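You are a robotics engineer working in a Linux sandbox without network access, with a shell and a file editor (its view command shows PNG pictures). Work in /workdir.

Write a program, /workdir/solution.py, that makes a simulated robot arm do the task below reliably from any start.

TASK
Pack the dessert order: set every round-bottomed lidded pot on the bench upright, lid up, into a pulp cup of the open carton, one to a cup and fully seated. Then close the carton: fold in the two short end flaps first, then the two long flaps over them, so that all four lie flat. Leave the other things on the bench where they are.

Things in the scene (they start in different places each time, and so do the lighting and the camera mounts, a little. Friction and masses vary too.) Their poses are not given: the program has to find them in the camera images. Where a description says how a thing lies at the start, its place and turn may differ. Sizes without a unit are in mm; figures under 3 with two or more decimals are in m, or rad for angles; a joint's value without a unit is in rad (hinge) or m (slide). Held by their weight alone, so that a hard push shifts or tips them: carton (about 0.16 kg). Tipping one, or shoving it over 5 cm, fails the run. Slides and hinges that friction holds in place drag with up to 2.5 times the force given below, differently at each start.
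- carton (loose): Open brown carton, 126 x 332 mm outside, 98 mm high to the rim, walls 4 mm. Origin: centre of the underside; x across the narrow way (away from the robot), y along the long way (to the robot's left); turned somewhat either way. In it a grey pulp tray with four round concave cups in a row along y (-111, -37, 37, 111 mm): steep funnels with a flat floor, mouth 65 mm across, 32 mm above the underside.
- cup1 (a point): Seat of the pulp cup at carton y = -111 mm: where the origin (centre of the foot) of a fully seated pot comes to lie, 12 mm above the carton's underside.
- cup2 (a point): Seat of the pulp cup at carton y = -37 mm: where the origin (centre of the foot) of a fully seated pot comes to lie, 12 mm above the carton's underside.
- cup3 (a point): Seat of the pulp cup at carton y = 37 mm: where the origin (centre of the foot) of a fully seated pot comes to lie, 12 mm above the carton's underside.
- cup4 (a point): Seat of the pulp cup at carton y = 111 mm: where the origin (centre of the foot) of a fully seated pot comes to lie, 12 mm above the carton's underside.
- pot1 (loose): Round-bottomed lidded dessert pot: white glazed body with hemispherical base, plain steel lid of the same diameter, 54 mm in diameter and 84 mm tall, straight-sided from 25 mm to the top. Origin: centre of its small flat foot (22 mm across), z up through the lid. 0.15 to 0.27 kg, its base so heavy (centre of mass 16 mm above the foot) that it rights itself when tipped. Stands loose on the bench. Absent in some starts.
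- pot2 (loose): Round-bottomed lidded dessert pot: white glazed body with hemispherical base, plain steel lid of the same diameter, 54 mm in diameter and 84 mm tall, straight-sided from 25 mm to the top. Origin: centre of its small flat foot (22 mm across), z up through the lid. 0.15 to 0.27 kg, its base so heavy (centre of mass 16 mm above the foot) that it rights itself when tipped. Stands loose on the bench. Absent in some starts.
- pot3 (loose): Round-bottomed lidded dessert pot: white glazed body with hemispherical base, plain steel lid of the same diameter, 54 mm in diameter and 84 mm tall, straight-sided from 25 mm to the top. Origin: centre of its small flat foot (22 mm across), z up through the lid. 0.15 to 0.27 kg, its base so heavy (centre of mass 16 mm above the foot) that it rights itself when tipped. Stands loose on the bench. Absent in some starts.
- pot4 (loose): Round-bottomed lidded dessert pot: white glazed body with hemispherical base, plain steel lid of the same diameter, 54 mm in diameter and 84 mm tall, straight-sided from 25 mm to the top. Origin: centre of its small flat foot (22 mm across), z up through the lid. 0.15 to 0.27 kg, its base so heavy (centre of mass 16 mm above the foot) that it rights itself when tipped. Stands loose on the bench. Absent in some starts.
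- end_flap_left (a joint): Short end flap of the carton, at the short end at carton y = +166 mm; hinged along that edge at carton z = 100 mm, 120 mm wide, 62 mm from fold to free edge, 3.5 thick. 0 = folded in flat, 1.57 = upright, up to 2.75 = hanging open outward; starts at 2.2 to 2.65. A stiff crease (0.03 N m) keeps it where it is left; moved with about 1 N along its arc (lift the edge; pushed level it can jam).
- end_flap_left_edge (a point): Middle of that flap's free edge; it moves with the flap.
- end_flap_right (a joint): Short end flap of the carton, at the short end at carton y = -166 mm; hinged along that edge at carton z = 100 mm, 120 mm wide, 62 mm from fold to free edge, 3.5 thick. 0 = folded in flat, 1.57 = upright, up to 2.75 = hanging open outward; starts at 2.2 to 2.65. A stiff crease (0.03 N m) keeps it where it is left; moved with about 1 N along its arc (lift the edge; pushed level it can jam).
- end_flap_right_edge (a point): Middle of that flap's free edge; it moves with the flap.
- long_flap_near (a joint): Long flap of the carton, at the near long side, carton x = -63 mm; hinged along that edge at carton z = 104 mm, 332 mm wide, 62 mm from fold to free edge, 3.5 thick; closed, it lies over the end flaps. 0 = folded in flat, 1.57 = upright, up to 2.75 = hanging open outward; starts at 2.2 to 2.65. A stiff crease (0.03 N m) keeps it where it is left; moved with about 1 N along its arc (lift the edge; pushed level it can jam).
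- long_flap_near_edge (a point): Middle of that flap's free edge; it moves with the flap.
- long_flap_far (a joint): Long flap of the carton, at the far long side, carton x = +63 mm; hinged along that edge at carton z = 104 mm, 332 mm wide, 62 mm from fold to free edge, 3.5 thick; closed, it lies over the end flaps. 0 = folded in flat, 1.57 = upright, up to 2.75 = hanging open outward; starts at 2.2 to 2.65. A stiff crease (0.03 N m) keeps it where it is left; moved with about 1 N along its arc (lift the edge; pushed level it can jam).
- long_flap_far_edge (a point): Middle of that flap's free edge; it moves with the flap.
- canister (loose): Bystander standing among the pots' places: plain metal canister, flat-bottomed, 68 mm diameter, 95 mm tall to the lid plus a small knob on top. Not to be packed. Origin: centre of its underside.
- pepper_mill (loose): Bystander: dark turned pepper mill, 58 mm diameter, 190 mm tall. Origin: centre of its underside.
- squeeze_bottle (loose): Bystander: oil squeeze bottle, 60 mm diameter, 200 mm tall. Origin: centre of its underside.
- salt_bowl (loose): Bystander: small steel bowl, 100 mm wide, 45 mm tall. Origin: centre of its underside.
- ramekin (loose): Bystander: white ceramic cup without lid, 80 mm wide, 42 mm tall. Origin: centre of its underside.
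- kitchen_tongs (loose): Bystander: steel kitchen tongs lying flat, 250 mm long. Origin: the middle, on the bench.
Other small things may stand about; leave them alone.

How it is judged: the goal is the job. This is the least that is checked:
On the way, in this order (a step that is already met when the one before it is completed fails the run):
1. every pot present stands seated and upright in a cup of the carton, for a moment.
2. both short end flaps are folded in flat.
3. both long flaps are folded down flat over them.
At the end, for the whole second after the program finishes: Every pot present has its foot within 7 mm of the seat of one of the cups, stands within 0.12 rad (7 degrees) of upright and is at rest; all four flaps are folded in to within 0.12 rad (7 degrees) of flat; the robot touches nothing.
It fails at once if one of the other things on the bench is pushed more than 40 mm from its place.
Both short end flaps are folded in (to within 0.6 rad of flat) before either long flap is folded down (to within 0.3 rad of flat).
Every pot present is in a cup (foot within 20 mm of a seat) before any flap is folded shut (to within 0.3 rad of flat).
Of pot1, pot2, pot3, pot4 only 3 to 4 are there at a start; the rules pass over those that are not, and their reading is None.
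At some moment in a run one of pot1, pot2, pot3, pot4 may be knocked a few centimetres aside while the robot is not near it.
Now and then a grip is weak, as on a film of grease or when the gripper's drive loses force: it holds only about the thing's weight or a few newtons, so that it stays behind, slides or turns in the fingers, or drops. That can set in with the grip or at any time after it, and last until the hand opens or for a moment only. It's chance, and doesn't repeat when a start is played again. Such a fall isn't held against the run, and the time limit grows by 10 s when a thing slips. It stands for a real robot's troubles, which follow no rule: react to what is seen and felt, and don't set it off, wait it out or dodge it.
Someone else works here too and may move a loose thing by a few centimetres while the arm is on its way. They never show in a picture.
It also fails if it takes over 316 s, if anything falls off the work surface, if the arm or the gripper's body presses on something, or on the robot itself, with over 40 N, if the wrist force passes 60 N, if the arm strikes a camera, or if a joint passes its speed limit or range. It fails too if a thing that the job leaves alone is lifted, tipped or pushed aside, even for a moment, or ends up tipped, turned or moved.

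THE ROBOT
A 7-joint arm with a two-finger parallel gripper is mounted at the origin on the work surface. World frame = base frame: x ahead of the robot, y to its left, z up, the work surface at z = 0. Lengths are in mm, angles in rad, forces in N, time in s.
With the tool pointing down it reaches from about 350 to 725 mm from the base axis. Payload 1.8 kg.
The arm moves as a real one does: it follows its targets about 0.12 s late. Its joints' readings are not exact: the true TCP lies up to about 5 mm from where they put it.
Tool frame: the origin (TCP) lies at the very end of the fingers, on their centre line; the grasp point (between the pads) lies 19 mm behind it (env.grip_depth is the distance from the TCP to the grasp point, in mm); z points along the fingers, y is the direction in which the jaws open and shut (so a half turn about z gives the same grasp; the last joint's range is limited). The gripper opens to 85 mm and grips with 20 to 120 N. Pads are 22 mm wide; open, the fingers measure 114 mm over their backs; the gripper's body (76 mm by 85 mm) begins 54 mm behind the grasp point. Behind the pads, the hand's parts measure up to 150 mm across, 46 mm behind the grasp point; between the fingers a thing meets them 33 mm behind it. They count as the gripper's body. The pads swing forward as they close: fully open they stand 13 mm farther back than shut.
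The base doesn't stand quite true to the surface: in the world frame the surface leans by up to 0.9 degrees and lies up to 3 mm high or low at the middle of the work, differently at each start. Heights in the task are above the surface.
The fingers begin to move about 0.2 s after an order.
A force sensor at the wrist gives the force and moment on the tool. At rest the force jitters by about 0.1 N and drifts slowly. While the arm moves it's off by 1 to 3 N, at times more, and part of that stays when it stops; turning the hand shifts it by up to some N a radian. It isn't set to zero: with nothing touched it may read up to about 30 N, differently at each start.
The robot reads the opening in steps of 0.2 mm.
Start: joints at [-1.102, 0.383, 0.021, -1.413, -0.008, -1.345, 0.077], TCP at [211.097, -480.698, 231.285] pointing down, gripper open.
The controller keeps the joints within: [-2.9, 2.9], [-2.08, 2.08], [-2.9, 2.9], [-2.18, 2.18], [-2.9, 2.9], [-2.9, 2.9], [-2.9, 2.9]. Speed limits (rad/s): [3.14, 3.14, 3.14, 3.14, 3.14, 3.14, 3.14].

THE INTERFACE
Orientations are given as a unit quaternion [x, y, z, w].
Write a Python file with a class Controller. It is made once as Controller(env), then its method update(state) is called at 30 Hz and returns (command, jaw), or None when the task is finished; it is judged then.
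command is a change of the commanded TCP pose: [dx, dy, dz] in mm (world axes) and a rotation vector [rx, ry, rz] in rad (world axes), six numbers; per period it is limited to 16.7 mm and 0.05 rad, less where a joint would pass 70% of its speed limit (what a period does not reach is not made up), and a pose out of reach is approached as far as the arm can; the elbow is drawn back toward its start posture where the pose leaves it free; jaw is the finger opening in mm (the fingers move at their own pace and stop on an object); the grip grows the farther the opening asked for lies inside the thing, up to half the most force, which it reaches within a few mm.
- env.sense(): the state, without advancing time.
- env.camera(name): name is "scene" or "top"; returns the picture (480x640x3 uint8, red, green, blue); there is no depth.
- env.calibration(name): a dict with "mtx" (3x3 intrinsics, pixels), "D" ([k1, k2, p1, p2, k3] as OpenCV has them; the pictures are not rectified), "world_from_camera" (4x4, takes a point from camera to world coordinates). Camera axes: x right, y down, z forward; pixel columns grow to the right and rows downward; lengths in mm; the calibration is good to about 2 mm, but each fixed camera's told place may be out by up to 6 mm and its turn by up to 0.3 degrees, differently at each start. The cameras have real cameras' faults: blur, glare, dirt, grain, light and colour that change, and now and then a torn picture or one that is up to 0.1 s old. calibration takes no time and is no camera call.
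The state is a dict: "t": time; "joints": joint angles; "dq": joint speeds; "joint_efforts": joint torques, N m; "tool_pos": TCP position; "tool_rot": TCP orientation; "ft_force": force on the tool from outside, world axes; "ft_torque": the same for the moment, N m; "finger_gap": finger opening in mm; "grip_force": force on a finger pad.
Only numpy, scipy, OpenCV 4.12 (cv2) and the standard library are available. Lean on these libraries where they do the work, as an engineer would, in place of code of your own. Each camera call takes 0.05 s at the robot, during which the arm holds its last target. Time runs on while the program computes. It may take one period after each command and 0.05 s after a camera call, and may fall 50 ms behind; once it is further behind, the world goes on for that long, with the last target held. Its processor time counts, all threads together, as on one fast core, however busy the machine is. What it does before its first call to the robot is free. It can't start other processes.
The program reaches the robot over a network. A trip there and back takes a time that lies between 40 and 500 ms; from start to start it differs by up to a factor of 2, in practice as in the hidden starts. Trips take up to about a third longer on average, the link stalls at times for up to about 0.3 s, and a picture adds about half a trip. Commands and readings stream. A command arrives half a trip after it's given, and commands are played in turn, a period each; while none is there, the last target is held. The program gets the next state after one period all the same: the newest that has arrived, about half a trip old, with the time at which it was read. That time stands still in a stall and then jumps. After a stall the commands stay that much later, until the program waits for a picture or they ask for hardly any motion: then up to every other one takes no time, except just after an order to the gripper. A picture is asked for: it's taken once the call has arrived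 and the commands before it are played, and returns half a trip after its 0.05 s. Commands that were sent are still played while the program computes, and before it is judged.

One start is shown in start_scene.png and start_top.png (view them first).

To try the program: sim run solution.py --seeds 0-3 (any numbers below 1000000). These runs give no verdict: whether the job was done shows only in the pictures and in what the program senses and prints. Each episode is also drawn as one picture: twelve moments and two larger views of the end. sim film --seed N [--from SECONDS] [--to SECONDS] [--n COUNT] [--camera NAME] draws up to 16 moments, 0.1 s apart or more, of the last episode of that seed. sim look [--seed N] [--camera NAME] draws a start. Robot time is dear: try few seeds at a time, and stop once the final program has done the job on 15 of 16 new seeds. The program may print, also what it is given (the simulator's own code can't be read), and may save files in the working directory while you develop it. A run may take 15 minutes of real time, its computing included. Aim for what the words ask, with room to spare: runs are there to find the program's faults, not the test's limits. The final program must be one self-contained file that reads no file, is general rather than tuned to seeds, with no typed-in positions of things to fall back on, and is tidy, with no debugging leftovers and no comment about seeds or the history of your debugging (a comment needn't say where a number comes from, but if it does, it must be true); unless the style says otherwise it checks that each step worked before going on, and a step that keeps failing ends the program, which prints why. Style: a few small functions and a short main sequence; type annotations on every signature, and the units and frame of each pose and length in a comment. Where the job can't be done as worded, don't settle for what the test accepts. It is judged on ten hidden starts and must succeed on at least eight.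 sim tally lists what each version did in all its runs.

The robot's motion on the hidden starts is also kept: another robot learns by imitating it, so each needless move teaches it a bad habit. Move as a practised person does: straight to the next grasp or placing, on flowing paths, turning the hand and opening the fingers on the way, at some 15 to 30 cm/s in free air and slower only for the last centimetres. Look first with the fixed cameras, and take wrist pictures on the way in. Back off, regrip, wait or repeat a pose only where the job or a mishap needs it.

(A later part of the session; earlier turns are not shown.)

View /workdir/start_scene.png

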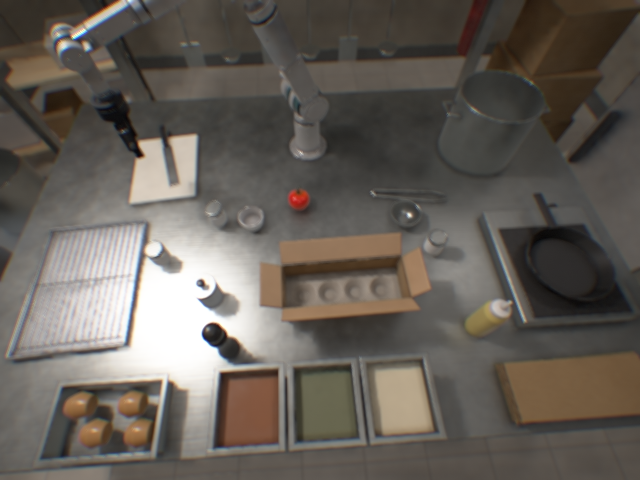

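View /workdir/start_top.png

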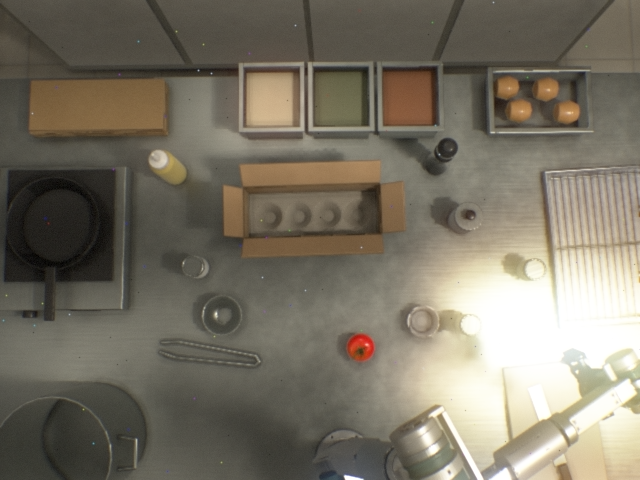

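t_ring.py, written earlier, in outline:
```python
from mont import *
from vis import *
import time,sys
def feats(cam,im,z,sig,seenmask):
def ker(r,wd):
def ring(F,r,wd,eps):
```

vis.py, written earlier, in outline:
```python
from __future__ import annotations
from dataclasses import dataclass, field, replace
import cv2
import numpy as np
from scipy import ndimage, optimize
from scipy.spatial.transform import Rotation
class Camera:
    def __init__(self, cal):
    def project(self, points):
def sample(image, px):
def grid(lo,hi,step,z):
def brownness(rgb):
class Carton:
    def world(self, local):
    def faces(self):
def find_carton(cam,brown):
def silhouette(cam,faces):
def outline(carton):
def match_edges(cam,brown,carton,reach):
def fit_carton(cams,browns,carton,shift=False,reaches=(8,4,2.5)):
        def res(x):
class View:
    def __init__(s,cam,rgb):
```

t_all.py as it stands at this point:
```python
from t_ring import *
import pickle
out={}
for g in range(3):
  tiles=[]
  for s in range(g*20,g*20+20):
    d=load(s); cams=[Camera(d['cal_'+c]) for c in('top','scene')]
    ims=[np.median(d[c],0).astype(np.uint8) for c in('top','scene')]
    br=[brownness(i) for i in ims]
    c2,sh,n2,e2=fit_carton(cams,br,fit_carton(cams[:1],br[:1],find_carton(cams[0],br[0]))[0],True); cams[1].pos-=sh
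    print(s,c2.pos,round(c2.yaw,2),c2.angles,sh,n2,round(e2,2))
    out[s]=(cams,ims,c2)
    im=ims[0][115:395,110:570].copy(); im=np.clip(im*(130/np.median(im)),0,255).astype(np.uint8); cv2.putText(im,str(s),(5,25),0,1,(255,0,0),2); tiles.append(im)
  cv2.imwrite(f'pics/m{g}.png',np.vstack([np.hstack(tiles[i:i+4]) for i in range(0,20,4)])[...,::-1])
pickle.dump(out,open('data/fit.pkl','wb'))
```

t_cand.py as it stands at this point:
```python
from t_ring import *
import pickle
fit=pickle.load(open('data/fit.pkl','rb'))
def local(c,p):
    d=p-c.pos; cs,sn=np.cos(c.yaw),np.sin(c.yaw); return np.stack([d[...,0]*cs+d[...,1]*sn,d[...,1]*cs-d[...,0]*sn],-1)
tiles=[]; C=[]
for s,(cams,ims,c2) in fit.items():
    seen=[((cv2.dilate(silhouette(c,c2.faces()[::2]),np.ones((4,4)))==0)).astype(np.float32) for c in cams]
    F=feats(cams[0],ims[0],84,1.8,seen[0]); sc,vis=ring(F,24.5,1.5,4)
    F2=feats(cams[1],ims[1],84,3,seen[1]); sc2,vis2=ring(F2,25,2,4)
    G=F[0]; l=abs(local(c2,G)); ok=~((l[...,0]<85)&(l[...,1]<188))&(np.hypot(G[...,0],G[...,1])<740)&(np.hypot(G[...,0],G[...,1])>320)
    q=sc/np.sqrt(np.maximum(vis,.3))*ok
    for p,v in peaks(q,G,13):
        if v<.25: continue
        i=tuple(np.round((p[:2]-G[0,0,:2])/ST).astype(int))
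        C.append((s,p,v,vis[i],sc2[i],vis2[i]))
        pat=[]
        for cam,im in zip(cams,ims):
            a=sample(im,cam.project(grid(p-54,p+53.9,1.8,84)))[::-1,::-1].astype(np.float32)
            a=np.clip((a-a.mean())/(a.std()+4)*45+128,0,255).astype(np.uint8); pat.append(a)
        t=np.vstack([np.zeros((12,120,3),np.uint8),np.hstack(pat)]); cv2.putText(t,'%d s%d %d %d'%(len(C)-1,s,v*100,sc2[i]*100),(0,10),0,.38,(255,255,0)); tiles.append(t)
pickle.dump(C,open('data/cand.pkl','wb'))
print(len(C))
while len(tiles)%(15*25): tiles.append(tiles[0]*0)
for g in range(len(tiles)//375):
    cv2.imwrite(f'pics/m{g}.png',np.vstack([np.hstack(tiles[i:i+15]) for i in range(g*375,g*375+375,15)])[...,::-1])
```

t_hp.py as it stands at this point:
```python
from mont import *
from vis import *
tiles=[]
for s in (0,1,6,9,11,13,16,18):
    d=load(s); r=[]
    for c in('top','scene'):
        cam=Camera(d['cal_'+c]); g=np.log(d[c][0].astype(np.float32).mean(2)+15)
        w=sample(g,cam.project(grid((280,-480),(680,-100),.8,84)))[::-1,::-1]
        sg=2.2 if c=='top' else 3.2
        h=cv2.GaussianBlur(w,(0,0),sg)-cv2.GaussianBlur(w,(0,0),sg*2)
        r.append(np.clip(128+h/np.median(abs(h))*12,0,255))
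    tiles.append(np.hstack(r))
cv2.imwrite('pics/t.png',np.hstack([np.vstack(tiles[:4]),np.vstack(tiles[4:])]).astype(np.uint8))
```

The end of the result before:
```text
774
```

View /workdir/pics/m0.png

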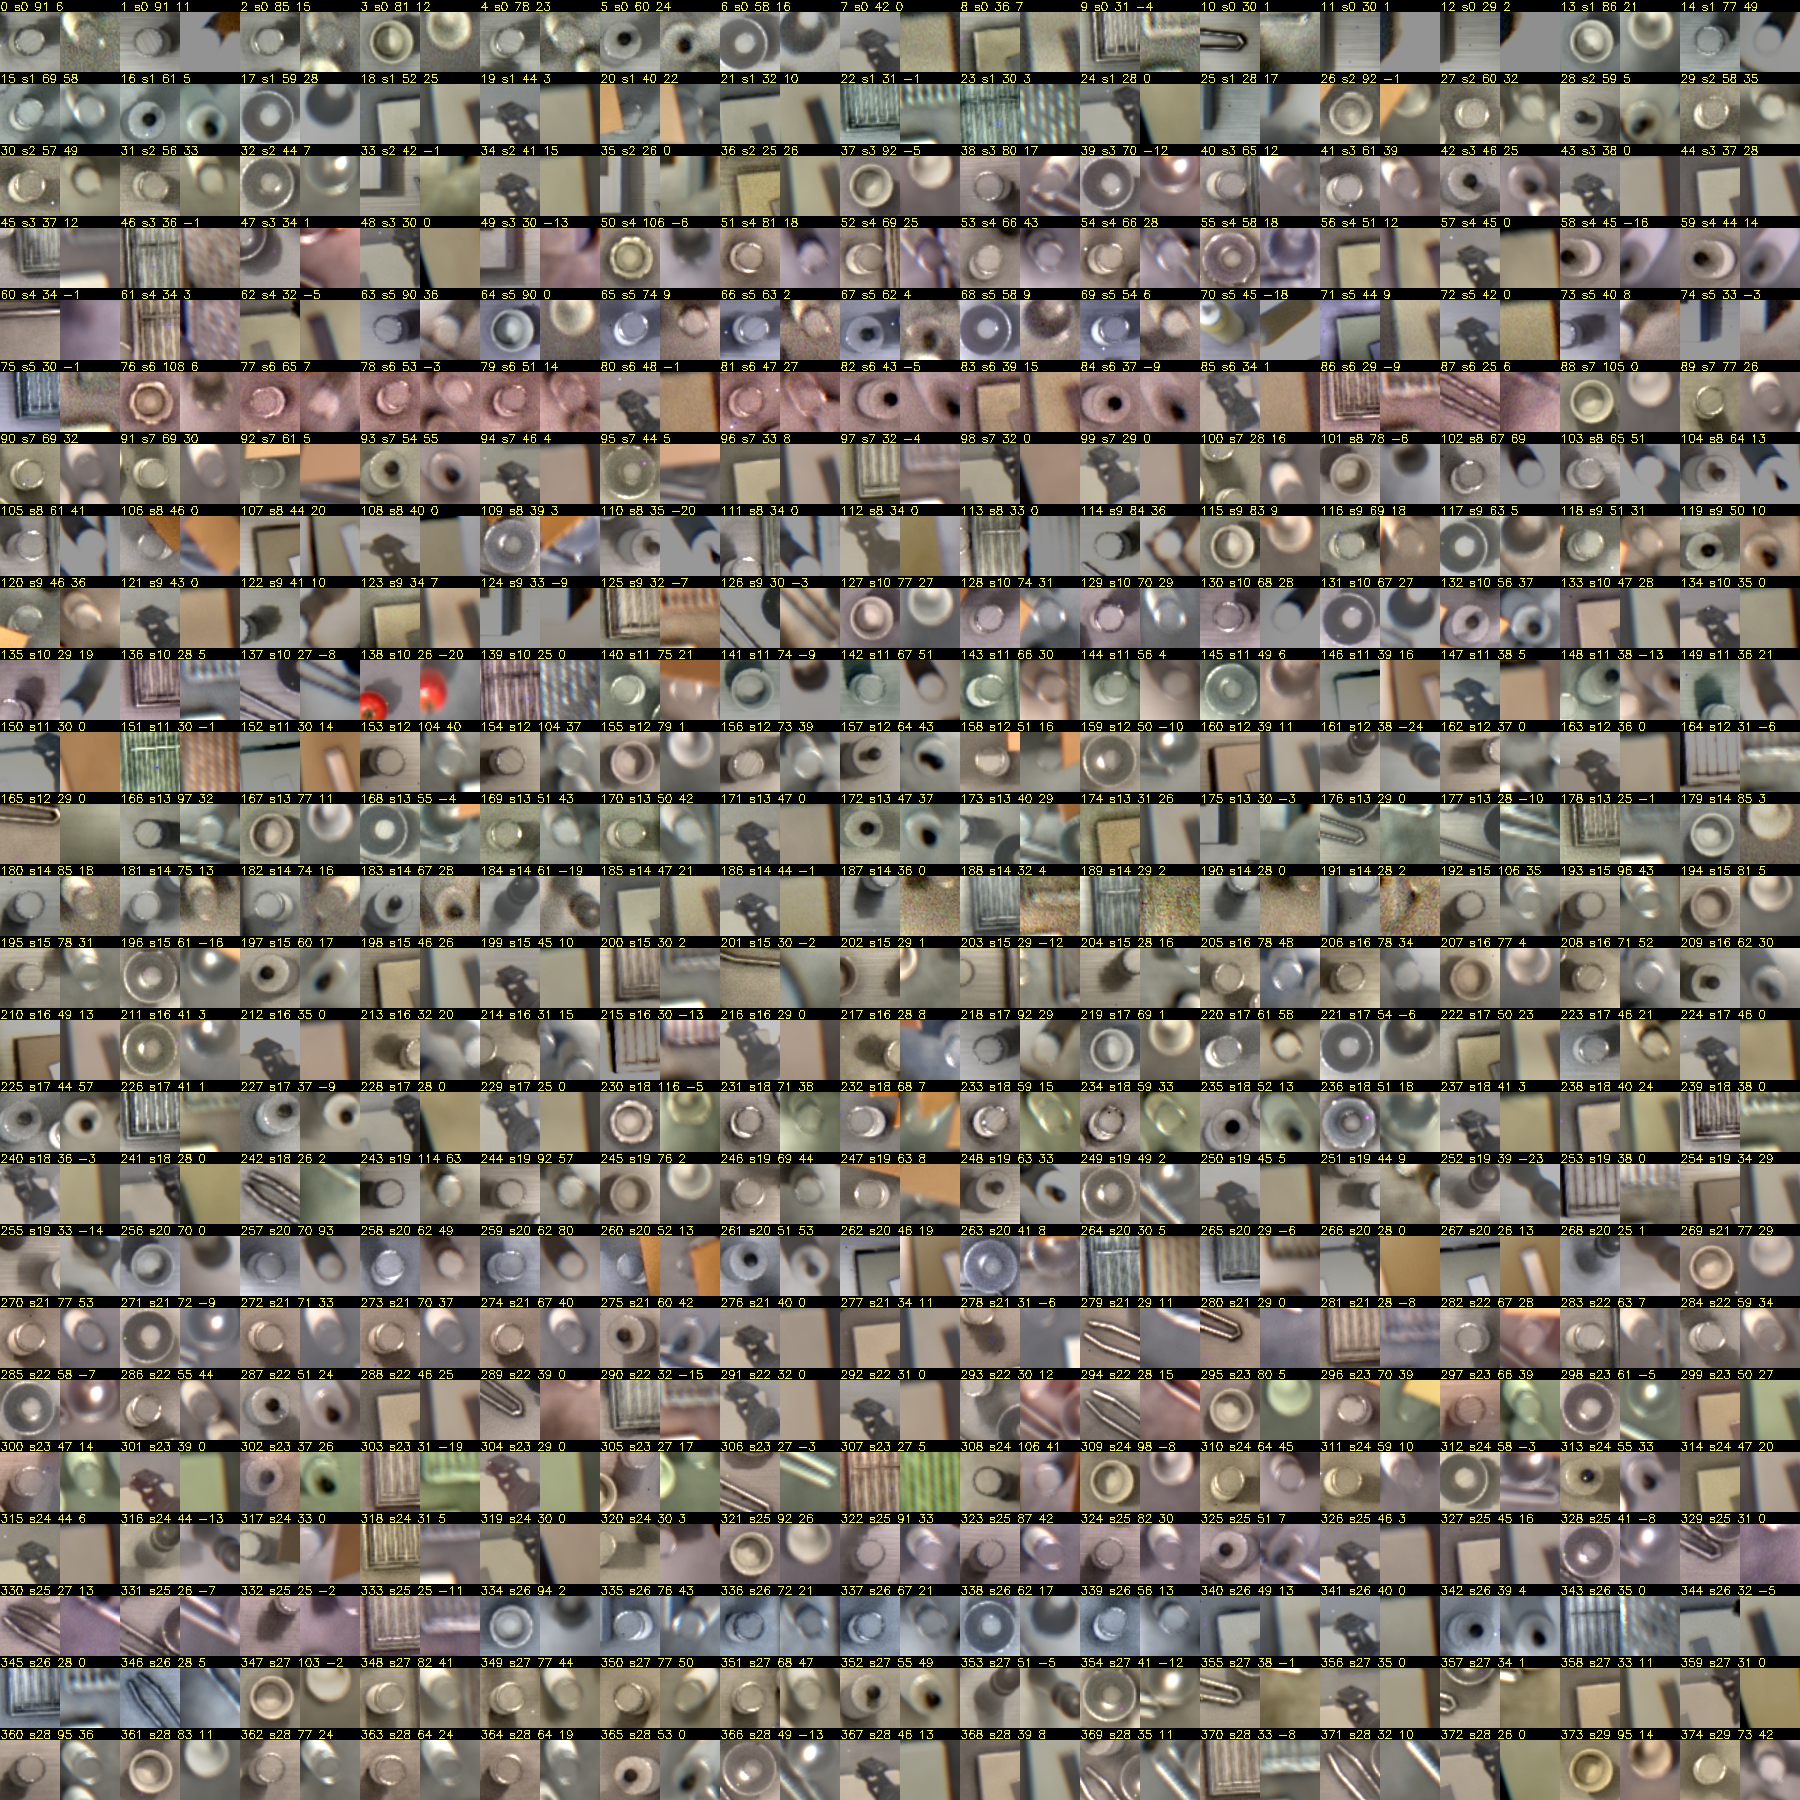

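```bash
cd /workdir; cat > t_cand2.py <<'E'
from t_ring import *
import pickle
fit=pickle.load(open('data/fit.pkl','rb')); C=pickle.load(open('data/cand.pkl','rb'))
A=np.arange(48)*np.pi/24; Rr=np.arange(0,58,1.)
def field(F,eps=4):
    G,xx,yy,xy,seen=F
    e=xx*xx+yy*yy+2*xy*xy; tr=xx+yy
    den=cv2.GaussianBlur(e,(0,0),2.5/ST)+eps*np.median(e)
    return np.dstack([(xx-yy)*tr/den,2*xy*tr/den,seen,e/np.median(e)])
def polar(f,G,p):
    ij=(p[:2]+Rr[:,None,None]*RING[None,:,:2]-G[0,0,:2])/ST
    return sample(f,ij[...,::-1])
X=[];P=[];cur=-1
for s,p,v,*_ in C:
    if s!=cur:
        cur=s; cams,ims,c2=fit[s]
        seen=[((cv2.dilate(silhouette(c,c2.faces()[::2]),np.ones((4,4)))==0)).astype(np.float32) for c in cams]
        F=feats(cams[0],ims[0],84,1.8,seen[0]); f=field(F); G=F[0]
        f2=field(feats(cams[1],ims[1],84,3,seen[1]))
        g=sample(cv2.GaussianBlur(np.log(ims[0].astype(np.float32).mean(2)+15),(0,0),1.2),cams[0].project(G))
    q=polar(f,G,p); rad=q[...,0]*np.cos(2*A)+q[...,1]*np.sin(2*A); w=q[...,2]
    prof=(rad*w).sum(1)/np.maximum(w.sum(1),12)
    rim=ndimage.uniform_filter1d(rad[22:28].mean(0),5,mode='wrap'); ww=w[24]
    full=(np.minimum(rim,.4)*ww).sum()/max(ww.sum(),16)/.4
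    gp=polar(g,G,p); m=w[:17]>.9
    inner=gp[:17][m].std() if m.sum()>20 else 0
    q2=polar(f2,G,p); rad2=q2[...,0]*np.cos(2*A)+q2[...,1]*np.sin(2*A)
    X.append([v,full,inner,prof[6:17].mean(),prof[34:42].mean(),prof[44:52].mean(),(rad2*q2[...,2])[21:30].mean(),ww.mean()]); P.append(prof)
X=np.array(X); np.save('data/X.npy',X)
def show(idx,name,txt):
    tiles=[]
    for k in idx:
        s,p=C[k][:2]; cams,ims,c2=fit[s]
        a=sample(ims[0],cams[0].project(grid(p-54,p+53.9,1.35,84)))[::-1,::-1].astype(np.float32)
        a=np.clip((a-a.mean())/(a.std()+4)*45+128,0,255).astype(np.uint8)
        t=np.vstack([np.zeros((34,80,3),np.uint8),a])
        for j,x in enumerate(txt(k)): cv2.putText(t,x,(0,10+11*j),0,.33,(255,255,0))
        tiles.append(t)
    while len(tiles)%23: tiles.append(tiles[0]*0)
    cv2.imwrite(name,np.vstack([np.hstack(tiles[i:i+23]) for i in range(0,len(tiles),23)])[...,::-1])
S=X[:,1]-np.maximum(X[:,3],0)-np.maximum(X[:,4:6].max(1)-.15,0)*1.5-3*np.maximum(X[:,2]-.03,0)
o=np.argsort(-S)
show(o[:368],'pics/t.png',lambda k:['%d s%d %d'%(k,C[k][0],S[k]*100),'%d %d %d %d'%tuple(X[k,:4]*100),'%d %d %d %d'%tuple(X[k,4:]*100)])
E
python3 t_cand2.py
```

View /workdir/pics/t.png

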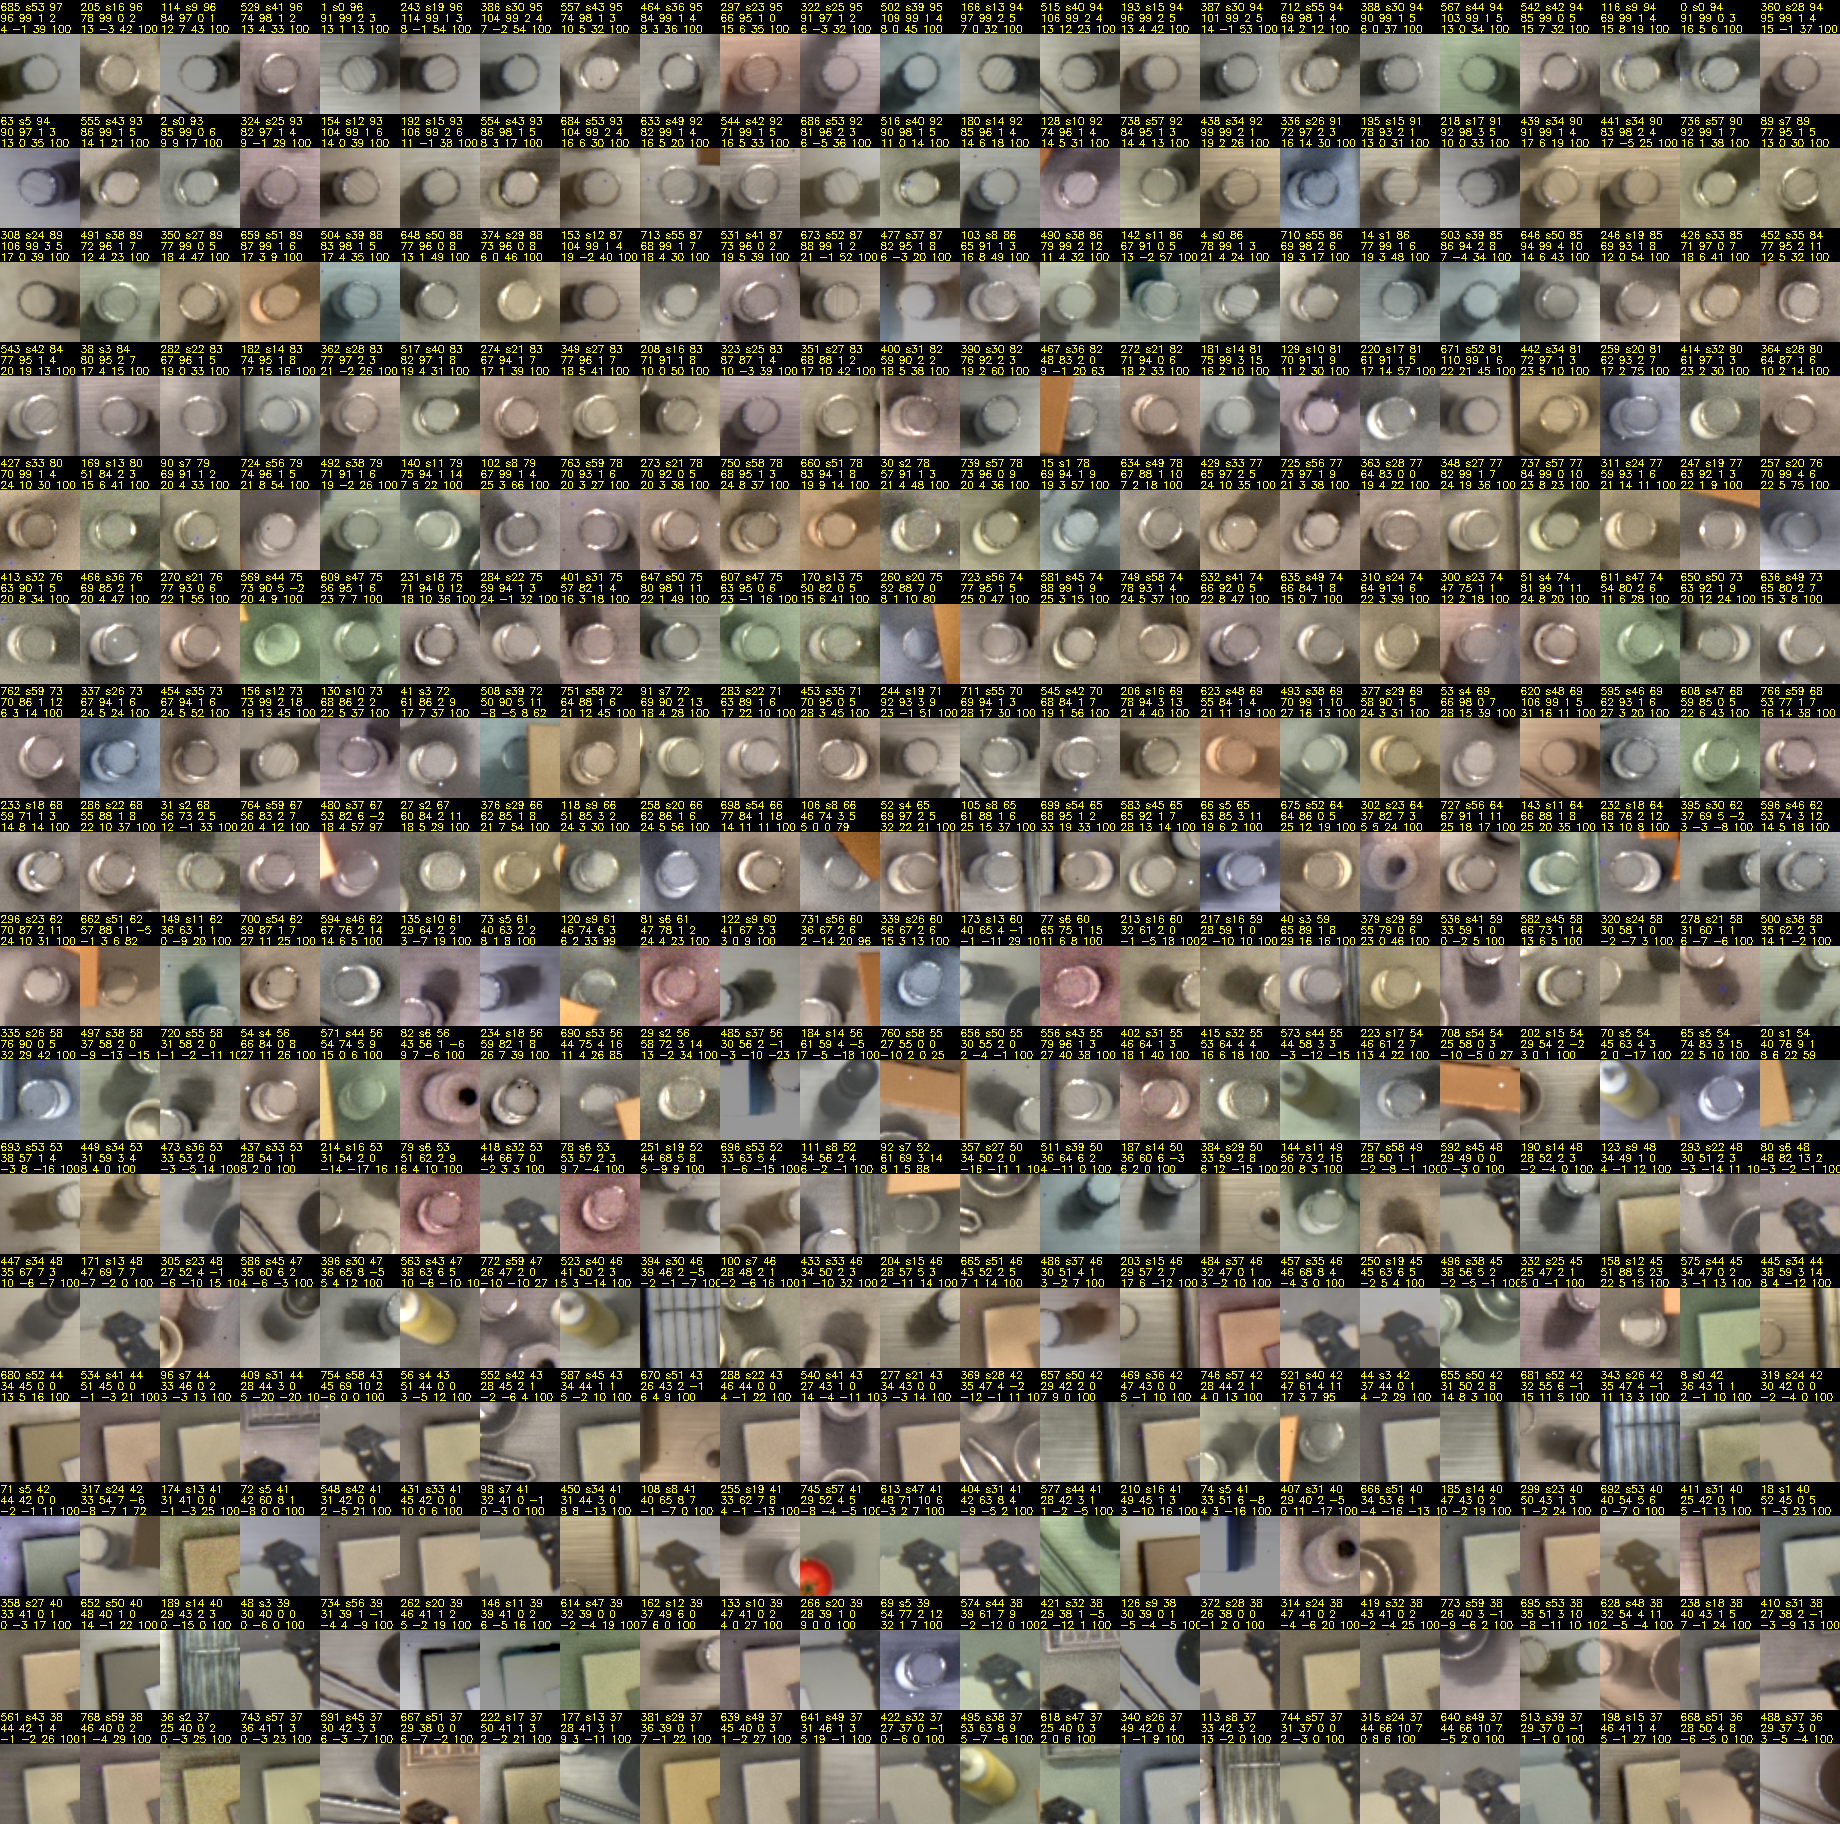

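```bash
cd /workdir; cat > det.py <<'E'
from vis import *
ST=1.5
LO,HI=np.array([150.,-620]),np.array([800.,600])
def local(c,p):
    d=p-c.pos; cs,sn=np.cos(c.yaw),np.sin(c.yaw); return np.stack([d[...,0]*cs+d[...,1]*sn,d[...,1]*cs-d[...,0]*sn],-1)
class Plan:
    def __init__(s,cam,im,seenmask,sig,z=84,eps=4):
        s.cam=cam; s.z=z
        g=np.log(im.astype(np.float32).mean(2)+15)
        med=cv2.medianBlur(g,3); g=np.clip(g,med-.08,med+.08)
        s.G=grid(LO,HI,ST,z); px=cam.project(s.G).astype(np.float32)
        s.gray=w=cv2.GaussianBlur(cv2.remap(g,px[...,0],px[...,1],cv2.INTER_CUBIC,borderMode=cv2.BORDER_REPLICATE),(0,0),sig/ST)
        xx=cv2.Sobel(w,-1,0,2);yy=cv2.Sobel(w,-1,2,0);xy=cv2.Sobel(w,-1,1,1)
        e=xx*xx+yy*yy+2*xy*xy; tr=xx+yy
        s.seen=sample(seenmask,px)
        k=s.seen*tr/(cv2.GaussianBlur(e,(0,0),2.5/ST)+eps*np.median(e[::4,::4]))
        s.f=np.dstack([(xx-yy)*k,2*xy*k,s.seen,w])
    def at(s,xy): return sample(s.f,((xy-LO)/ST)[...,::-1])
    def along(s,xy,ang):
        q=s.at(xy); return q[...,0]*np.cos(2*ang)+q[...,1]*np.sin(2*ang),q[...,2]
    def ring(s,r,wd=1.5):
        n=int((r+3*wd)/ST)+1; x,y=np.mgrid[-n:n+1,-n:n+1]*ST; a=np.arctan2(y,x)
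        k=np.exp(-.5*((np.hypot(x,y)-r)/wd)**2); k/=k.sum()
        return (cv2.filter2D(s.f[...,0],-1,k*np.cos(2*a))+cv2.filter2D(s.f[...,1],-1,k*np.sin(2*a)))/np.sqrt(np.maximum(cv2.filter2D(s.seen,-1,k),.3))
A=np.arange(48)*np.pi/24
def body(plan,p,r=25.):
    c=plan.cam.pos; k=(c[2]-84)/(c[2]-25); d=(c[:2]-p)*(1-k)
    L=np.linalg.norm(d); a0=np.arctan2(d[1],d[0])
    a=a0+np.linspace(-1.5,1.5,24); u=np.stack([np.cos(a),np.sin(a)],1)
    pts=[d+u*r*k]; an=[a]
    for sg in(-1,1):
        t=np.arange(8,L,3.3)[:,None]/L; n=a0+sg*np.pi/2
        pts.append(d*t+np.array([np.cos(n),np.sin(n)])*r*(1-t+t*k)); an.append(np.full(len(t),n))
    return np.concatenate(pts),np.concatenate(an)
E
cat > t_cand3.py <<'E'
from det import *
import pickle
fit=pickle.load(open('data/fit.pkl','rb')); C=pickle.load(open('data/cand.pkl','rb')); X=np.load('data/X.npy')
cur=-1; M={}
for (s,p,v,*_),x in zip(C,X):
    if not(x[0]>.5 and x[1]>.72 and x[2]<.035 and x[3]<.2 and x[4]<.35 and x[5]<.3 and x[7]>.99): continue
    if s!=cur:
        cur=s; cams,ims,c2=fit[s]
        pl=[Plan(c,i,np.ones((480,640),np.float32),sg) for c,i,sg in zip(cams,ims,(1.8,2.6))]
    for j,P in enumerate(pl):
        d=P.cam.pos[:2]-p[:2]; L=np.linalg.norm(d)*(1-(P.cam.pos[2]-84)/(P.cam.pos[2]-25)); a=np.arctan2(d[1],d[0])
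        g=grid((-50,-50),(90,50),.5,0)[...,:2]; g=g@np.array([[np.cos(a),np.sin(a)],[-np.sin(a),np.cos(a)]])+p[:2]
        q=P.at(g); f=(q[...,0]+1j*q[...,1])*np.exp(-2j*a)
        h=q[...,3]-cv2.GaussianBlur(q[...,3],(0,0),10); h/=h.std()
        M.setdefault((j,int(L//3) if j==0 else int(L//8)),[]).append((f,h))
t=[]
for k in sorted(M):
    if len(M[k])<8: continue
    print(k,len(M[k])); f=np.mean([m[0] for m in M[k]],0); h=np.mean([m[1] for m in M[k]],0)
    im=np.vstack([abs(f)*280,128+h*45]); im=cv2.cvtColor(np.clip(im,0,255).astype(np.uint8),cv2.COLOR_GRAY2BGR)
    L=(k[1]+.5)*(8 if k[0] else 3)
    for o in(0,280):
        cv2.circle(im,(100,100+o),54,(0,0,255)); cv2.circle(im,(100,100+o+int(2*L)),int(54*(.93 if k[0] else .96)),(0,255,0))
    t.append(im)
cv2.imwrite('pics/t.png',np.hstack(t))
E
python3 t_cand3.py
```

View /workdir/pics/t.png

```text
(0, 2) 11
(0, 3) 37
(0, 4) 74
(0, 5) 45
(0, 6) 16
(1, 3) 19
(1, 4) 73
(1, 5) 76
(1, 6) 12
```

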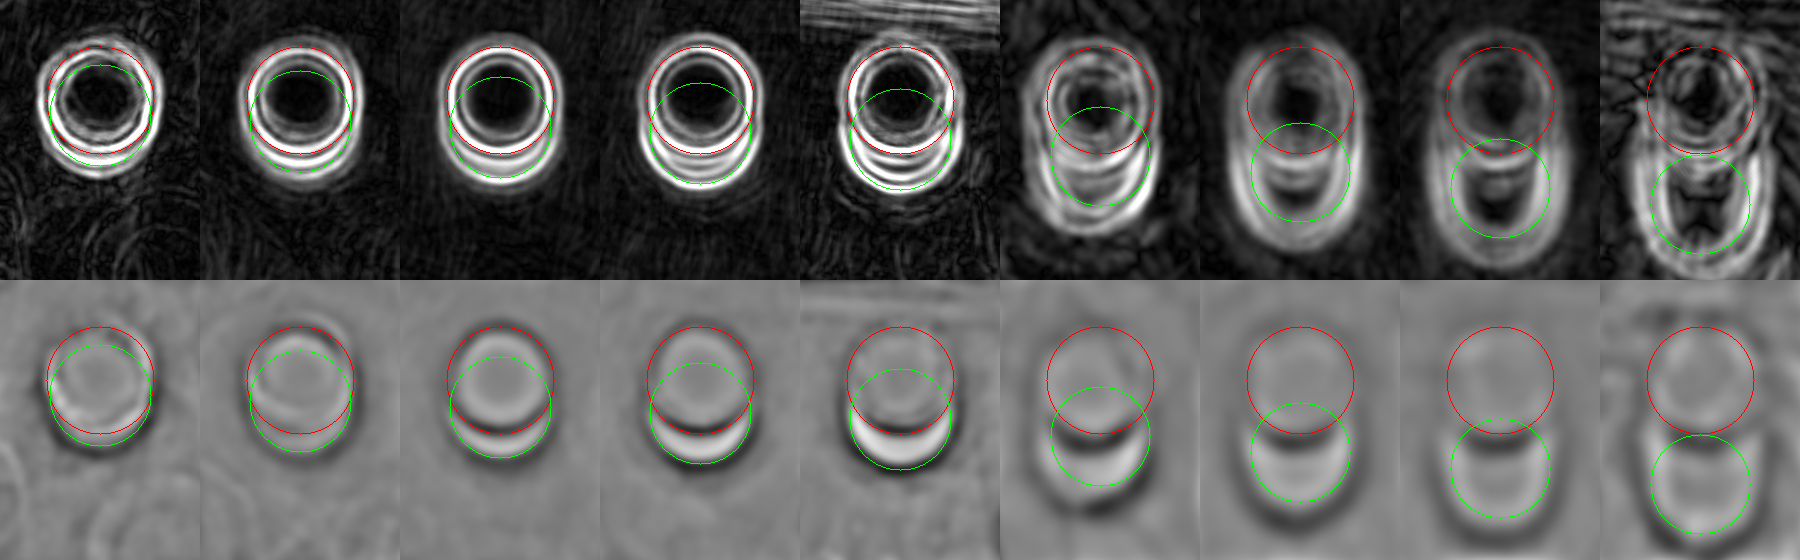

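```bash
cd /workdir; cat >> det.py <<'E'
def contour(P,xy,pts,ang,cap=.5):
    v,w=P.along(xy[:,None]+pts,ang)
    v=ndimage.uniform_filter1d(v,3,axis=1)
    return np.minimum(v,cap).sum(1)/cap/np.sqrt(np.maximum(w.sum(1),.3*len(ang))*len(ang))
def describe(pl,p):
    xy=p+grid((-9,-9),(9.1,9.1),1,0).reshape(-1,3)[:,:2]
    U=RING[:,:2]
    f=[]
    for P in pl:
        f.append(np.mean([contour(P,xy,U*r,A) for r in (23.5,26)],0))
        f.append(np.mean([contour(P,xy,*body(P,p,r)) for r in (24.5,29)],0))
    f=np.array(f); i=(np.array([1,.4,.15,.15])@f).argmax(); p=xy[i]
    P=pl[0]
    q=P.at(p+np.arange(2,54,2.)[:,None,None]*U); w=q[...,2]+1e-3; 
    rad=(q[...,0]*np.cos(2*A)+q[...,1]*np.sin(2*A))
    avg=lambda v,s:np.average(v[s],weights=w[s])
    lid=avg(q[...,3],np.s_[:8])
    inner=np.sqrt(avg((q[...,3]-lid)**2,np.s_[:8]))
    d=P.cam.pos[:2]-p; away=U@d<.3*np.linalg.norm(d)
    return p,np.r_[f[:,i],inner,avg(rad,np.s_[2:8]),max(avg(rad,np.s_[17:20,away]),avg(rad,np.s_[22:25,away])),lid-np.median(q[16:22,:,3]),w[11].mean()]
E
cat > t_cand4.py <<'E'
from det import *
import pickle,time
fit=pickle.load(open('data/fit.pkl','rb'))
C=[];X=[]
for s,(cams,ims,c2) in fit.items():
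    t=time.time()
    seen=[((cv2.dilate(silhouette(c,c2.faces()[::2]),np.ones((4,4)))==0)&(cv2.erode((i.min(2)>251).astype(np.uint8),np.ones((7,7)))==0)).astype(np.float32) for c,i in zip(cams,ims)]
    pl=[Plan(c,i,m,sg) for c,i,m,sg in zip(cams,ims,seen,(1.8,2.6))]
    G=pl[0].G; l=abs(local(c2,G)); R=np.hypot(G[...,0],G[...,1]); ok=~((l[...,0]<85)&(l[...,1]<188))&(R<780)&(R>250)
    sc=pl[0].ring(24.5)*ok
    m=(sc==cv2.dilate(sc,np.ones((21,21))))&(sc>.22)
    for p in G[m]:
        p,x=describe(pl,p[:2]); C.append((s,np.r_[p,84])); X.append(x)
print(time.time()-t,len(C))
pickle.dump((C,np.array(X)),open('data/cand4.pkl','wb'))
E
python3 t_cand4.py
cat > t_show.py <<'E'
from det import *
import pickle,time
np.set_printoptions(precision=2,suppress=True,linewidth=200)
fit=pickle.load(open('data/fit.pkl','rb')); C,X=pickle.load(open('data/cand4.pkl','rb'))
def show(idx,name,txt):
    tiles=[]
    for k in idx:
        s,p=C[k][:2]; cams,ims,c2=fit[s]
        a=sample(ims[0],cams[0].project(grid(p-54,p+53.9,1.08,84)))[::-1,::-1].astype(np.float32)
        a=np.clip((a-a.mean())/(a.std()+4)*45+128,0,255).astype(np.uint8)
        for u in RING[::4]: a[int(50+u[0]*27),int(50+u[1]*27)]=(255,0,0)
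        t=np.vstack([np.zeros((34,100,3),np.uint8),a])
        for j,x in enumerate(txt(k)): cv2.putText(t,x,(0,10+11*j),0,.33,(255,255,0))
        tiles.append(t)
    while len(tiles)%18: tiles.append(tiles[0]*0)
    cv2.imwrite(name,np.vstack([np.hstack(tiles[i:i+18]) for i in range(0,len(tiles),18)])[...,::-1])
S=X[:,0]+.3*X[:,1]+.15*X[:,2]+.15*X[:,3]-4*np.maximum(X[:,4]-.035,0)-np.maximum(X[:,5]-.1,0)*1.5-1.5*np.maximum(X[:,6]-.15,0)+1.5*np.minimum(X[:,7]+.05,0)
o=np.argsort(-S)
if __name__=='__main__':
  show(o[162:162+144],'pics/t.png',lambda k:['%d s%d %d'%(k,C[k][0],S[k]*100),'%d %d %d %d'%tuple(X[k,:4]*100),'%d %d %d %d %d'%tuple(X[k,4:]*100)])
E
python3 t_show.py
```

View /workdir/pics/t.png

```text
0.5182268619537354 2507
```

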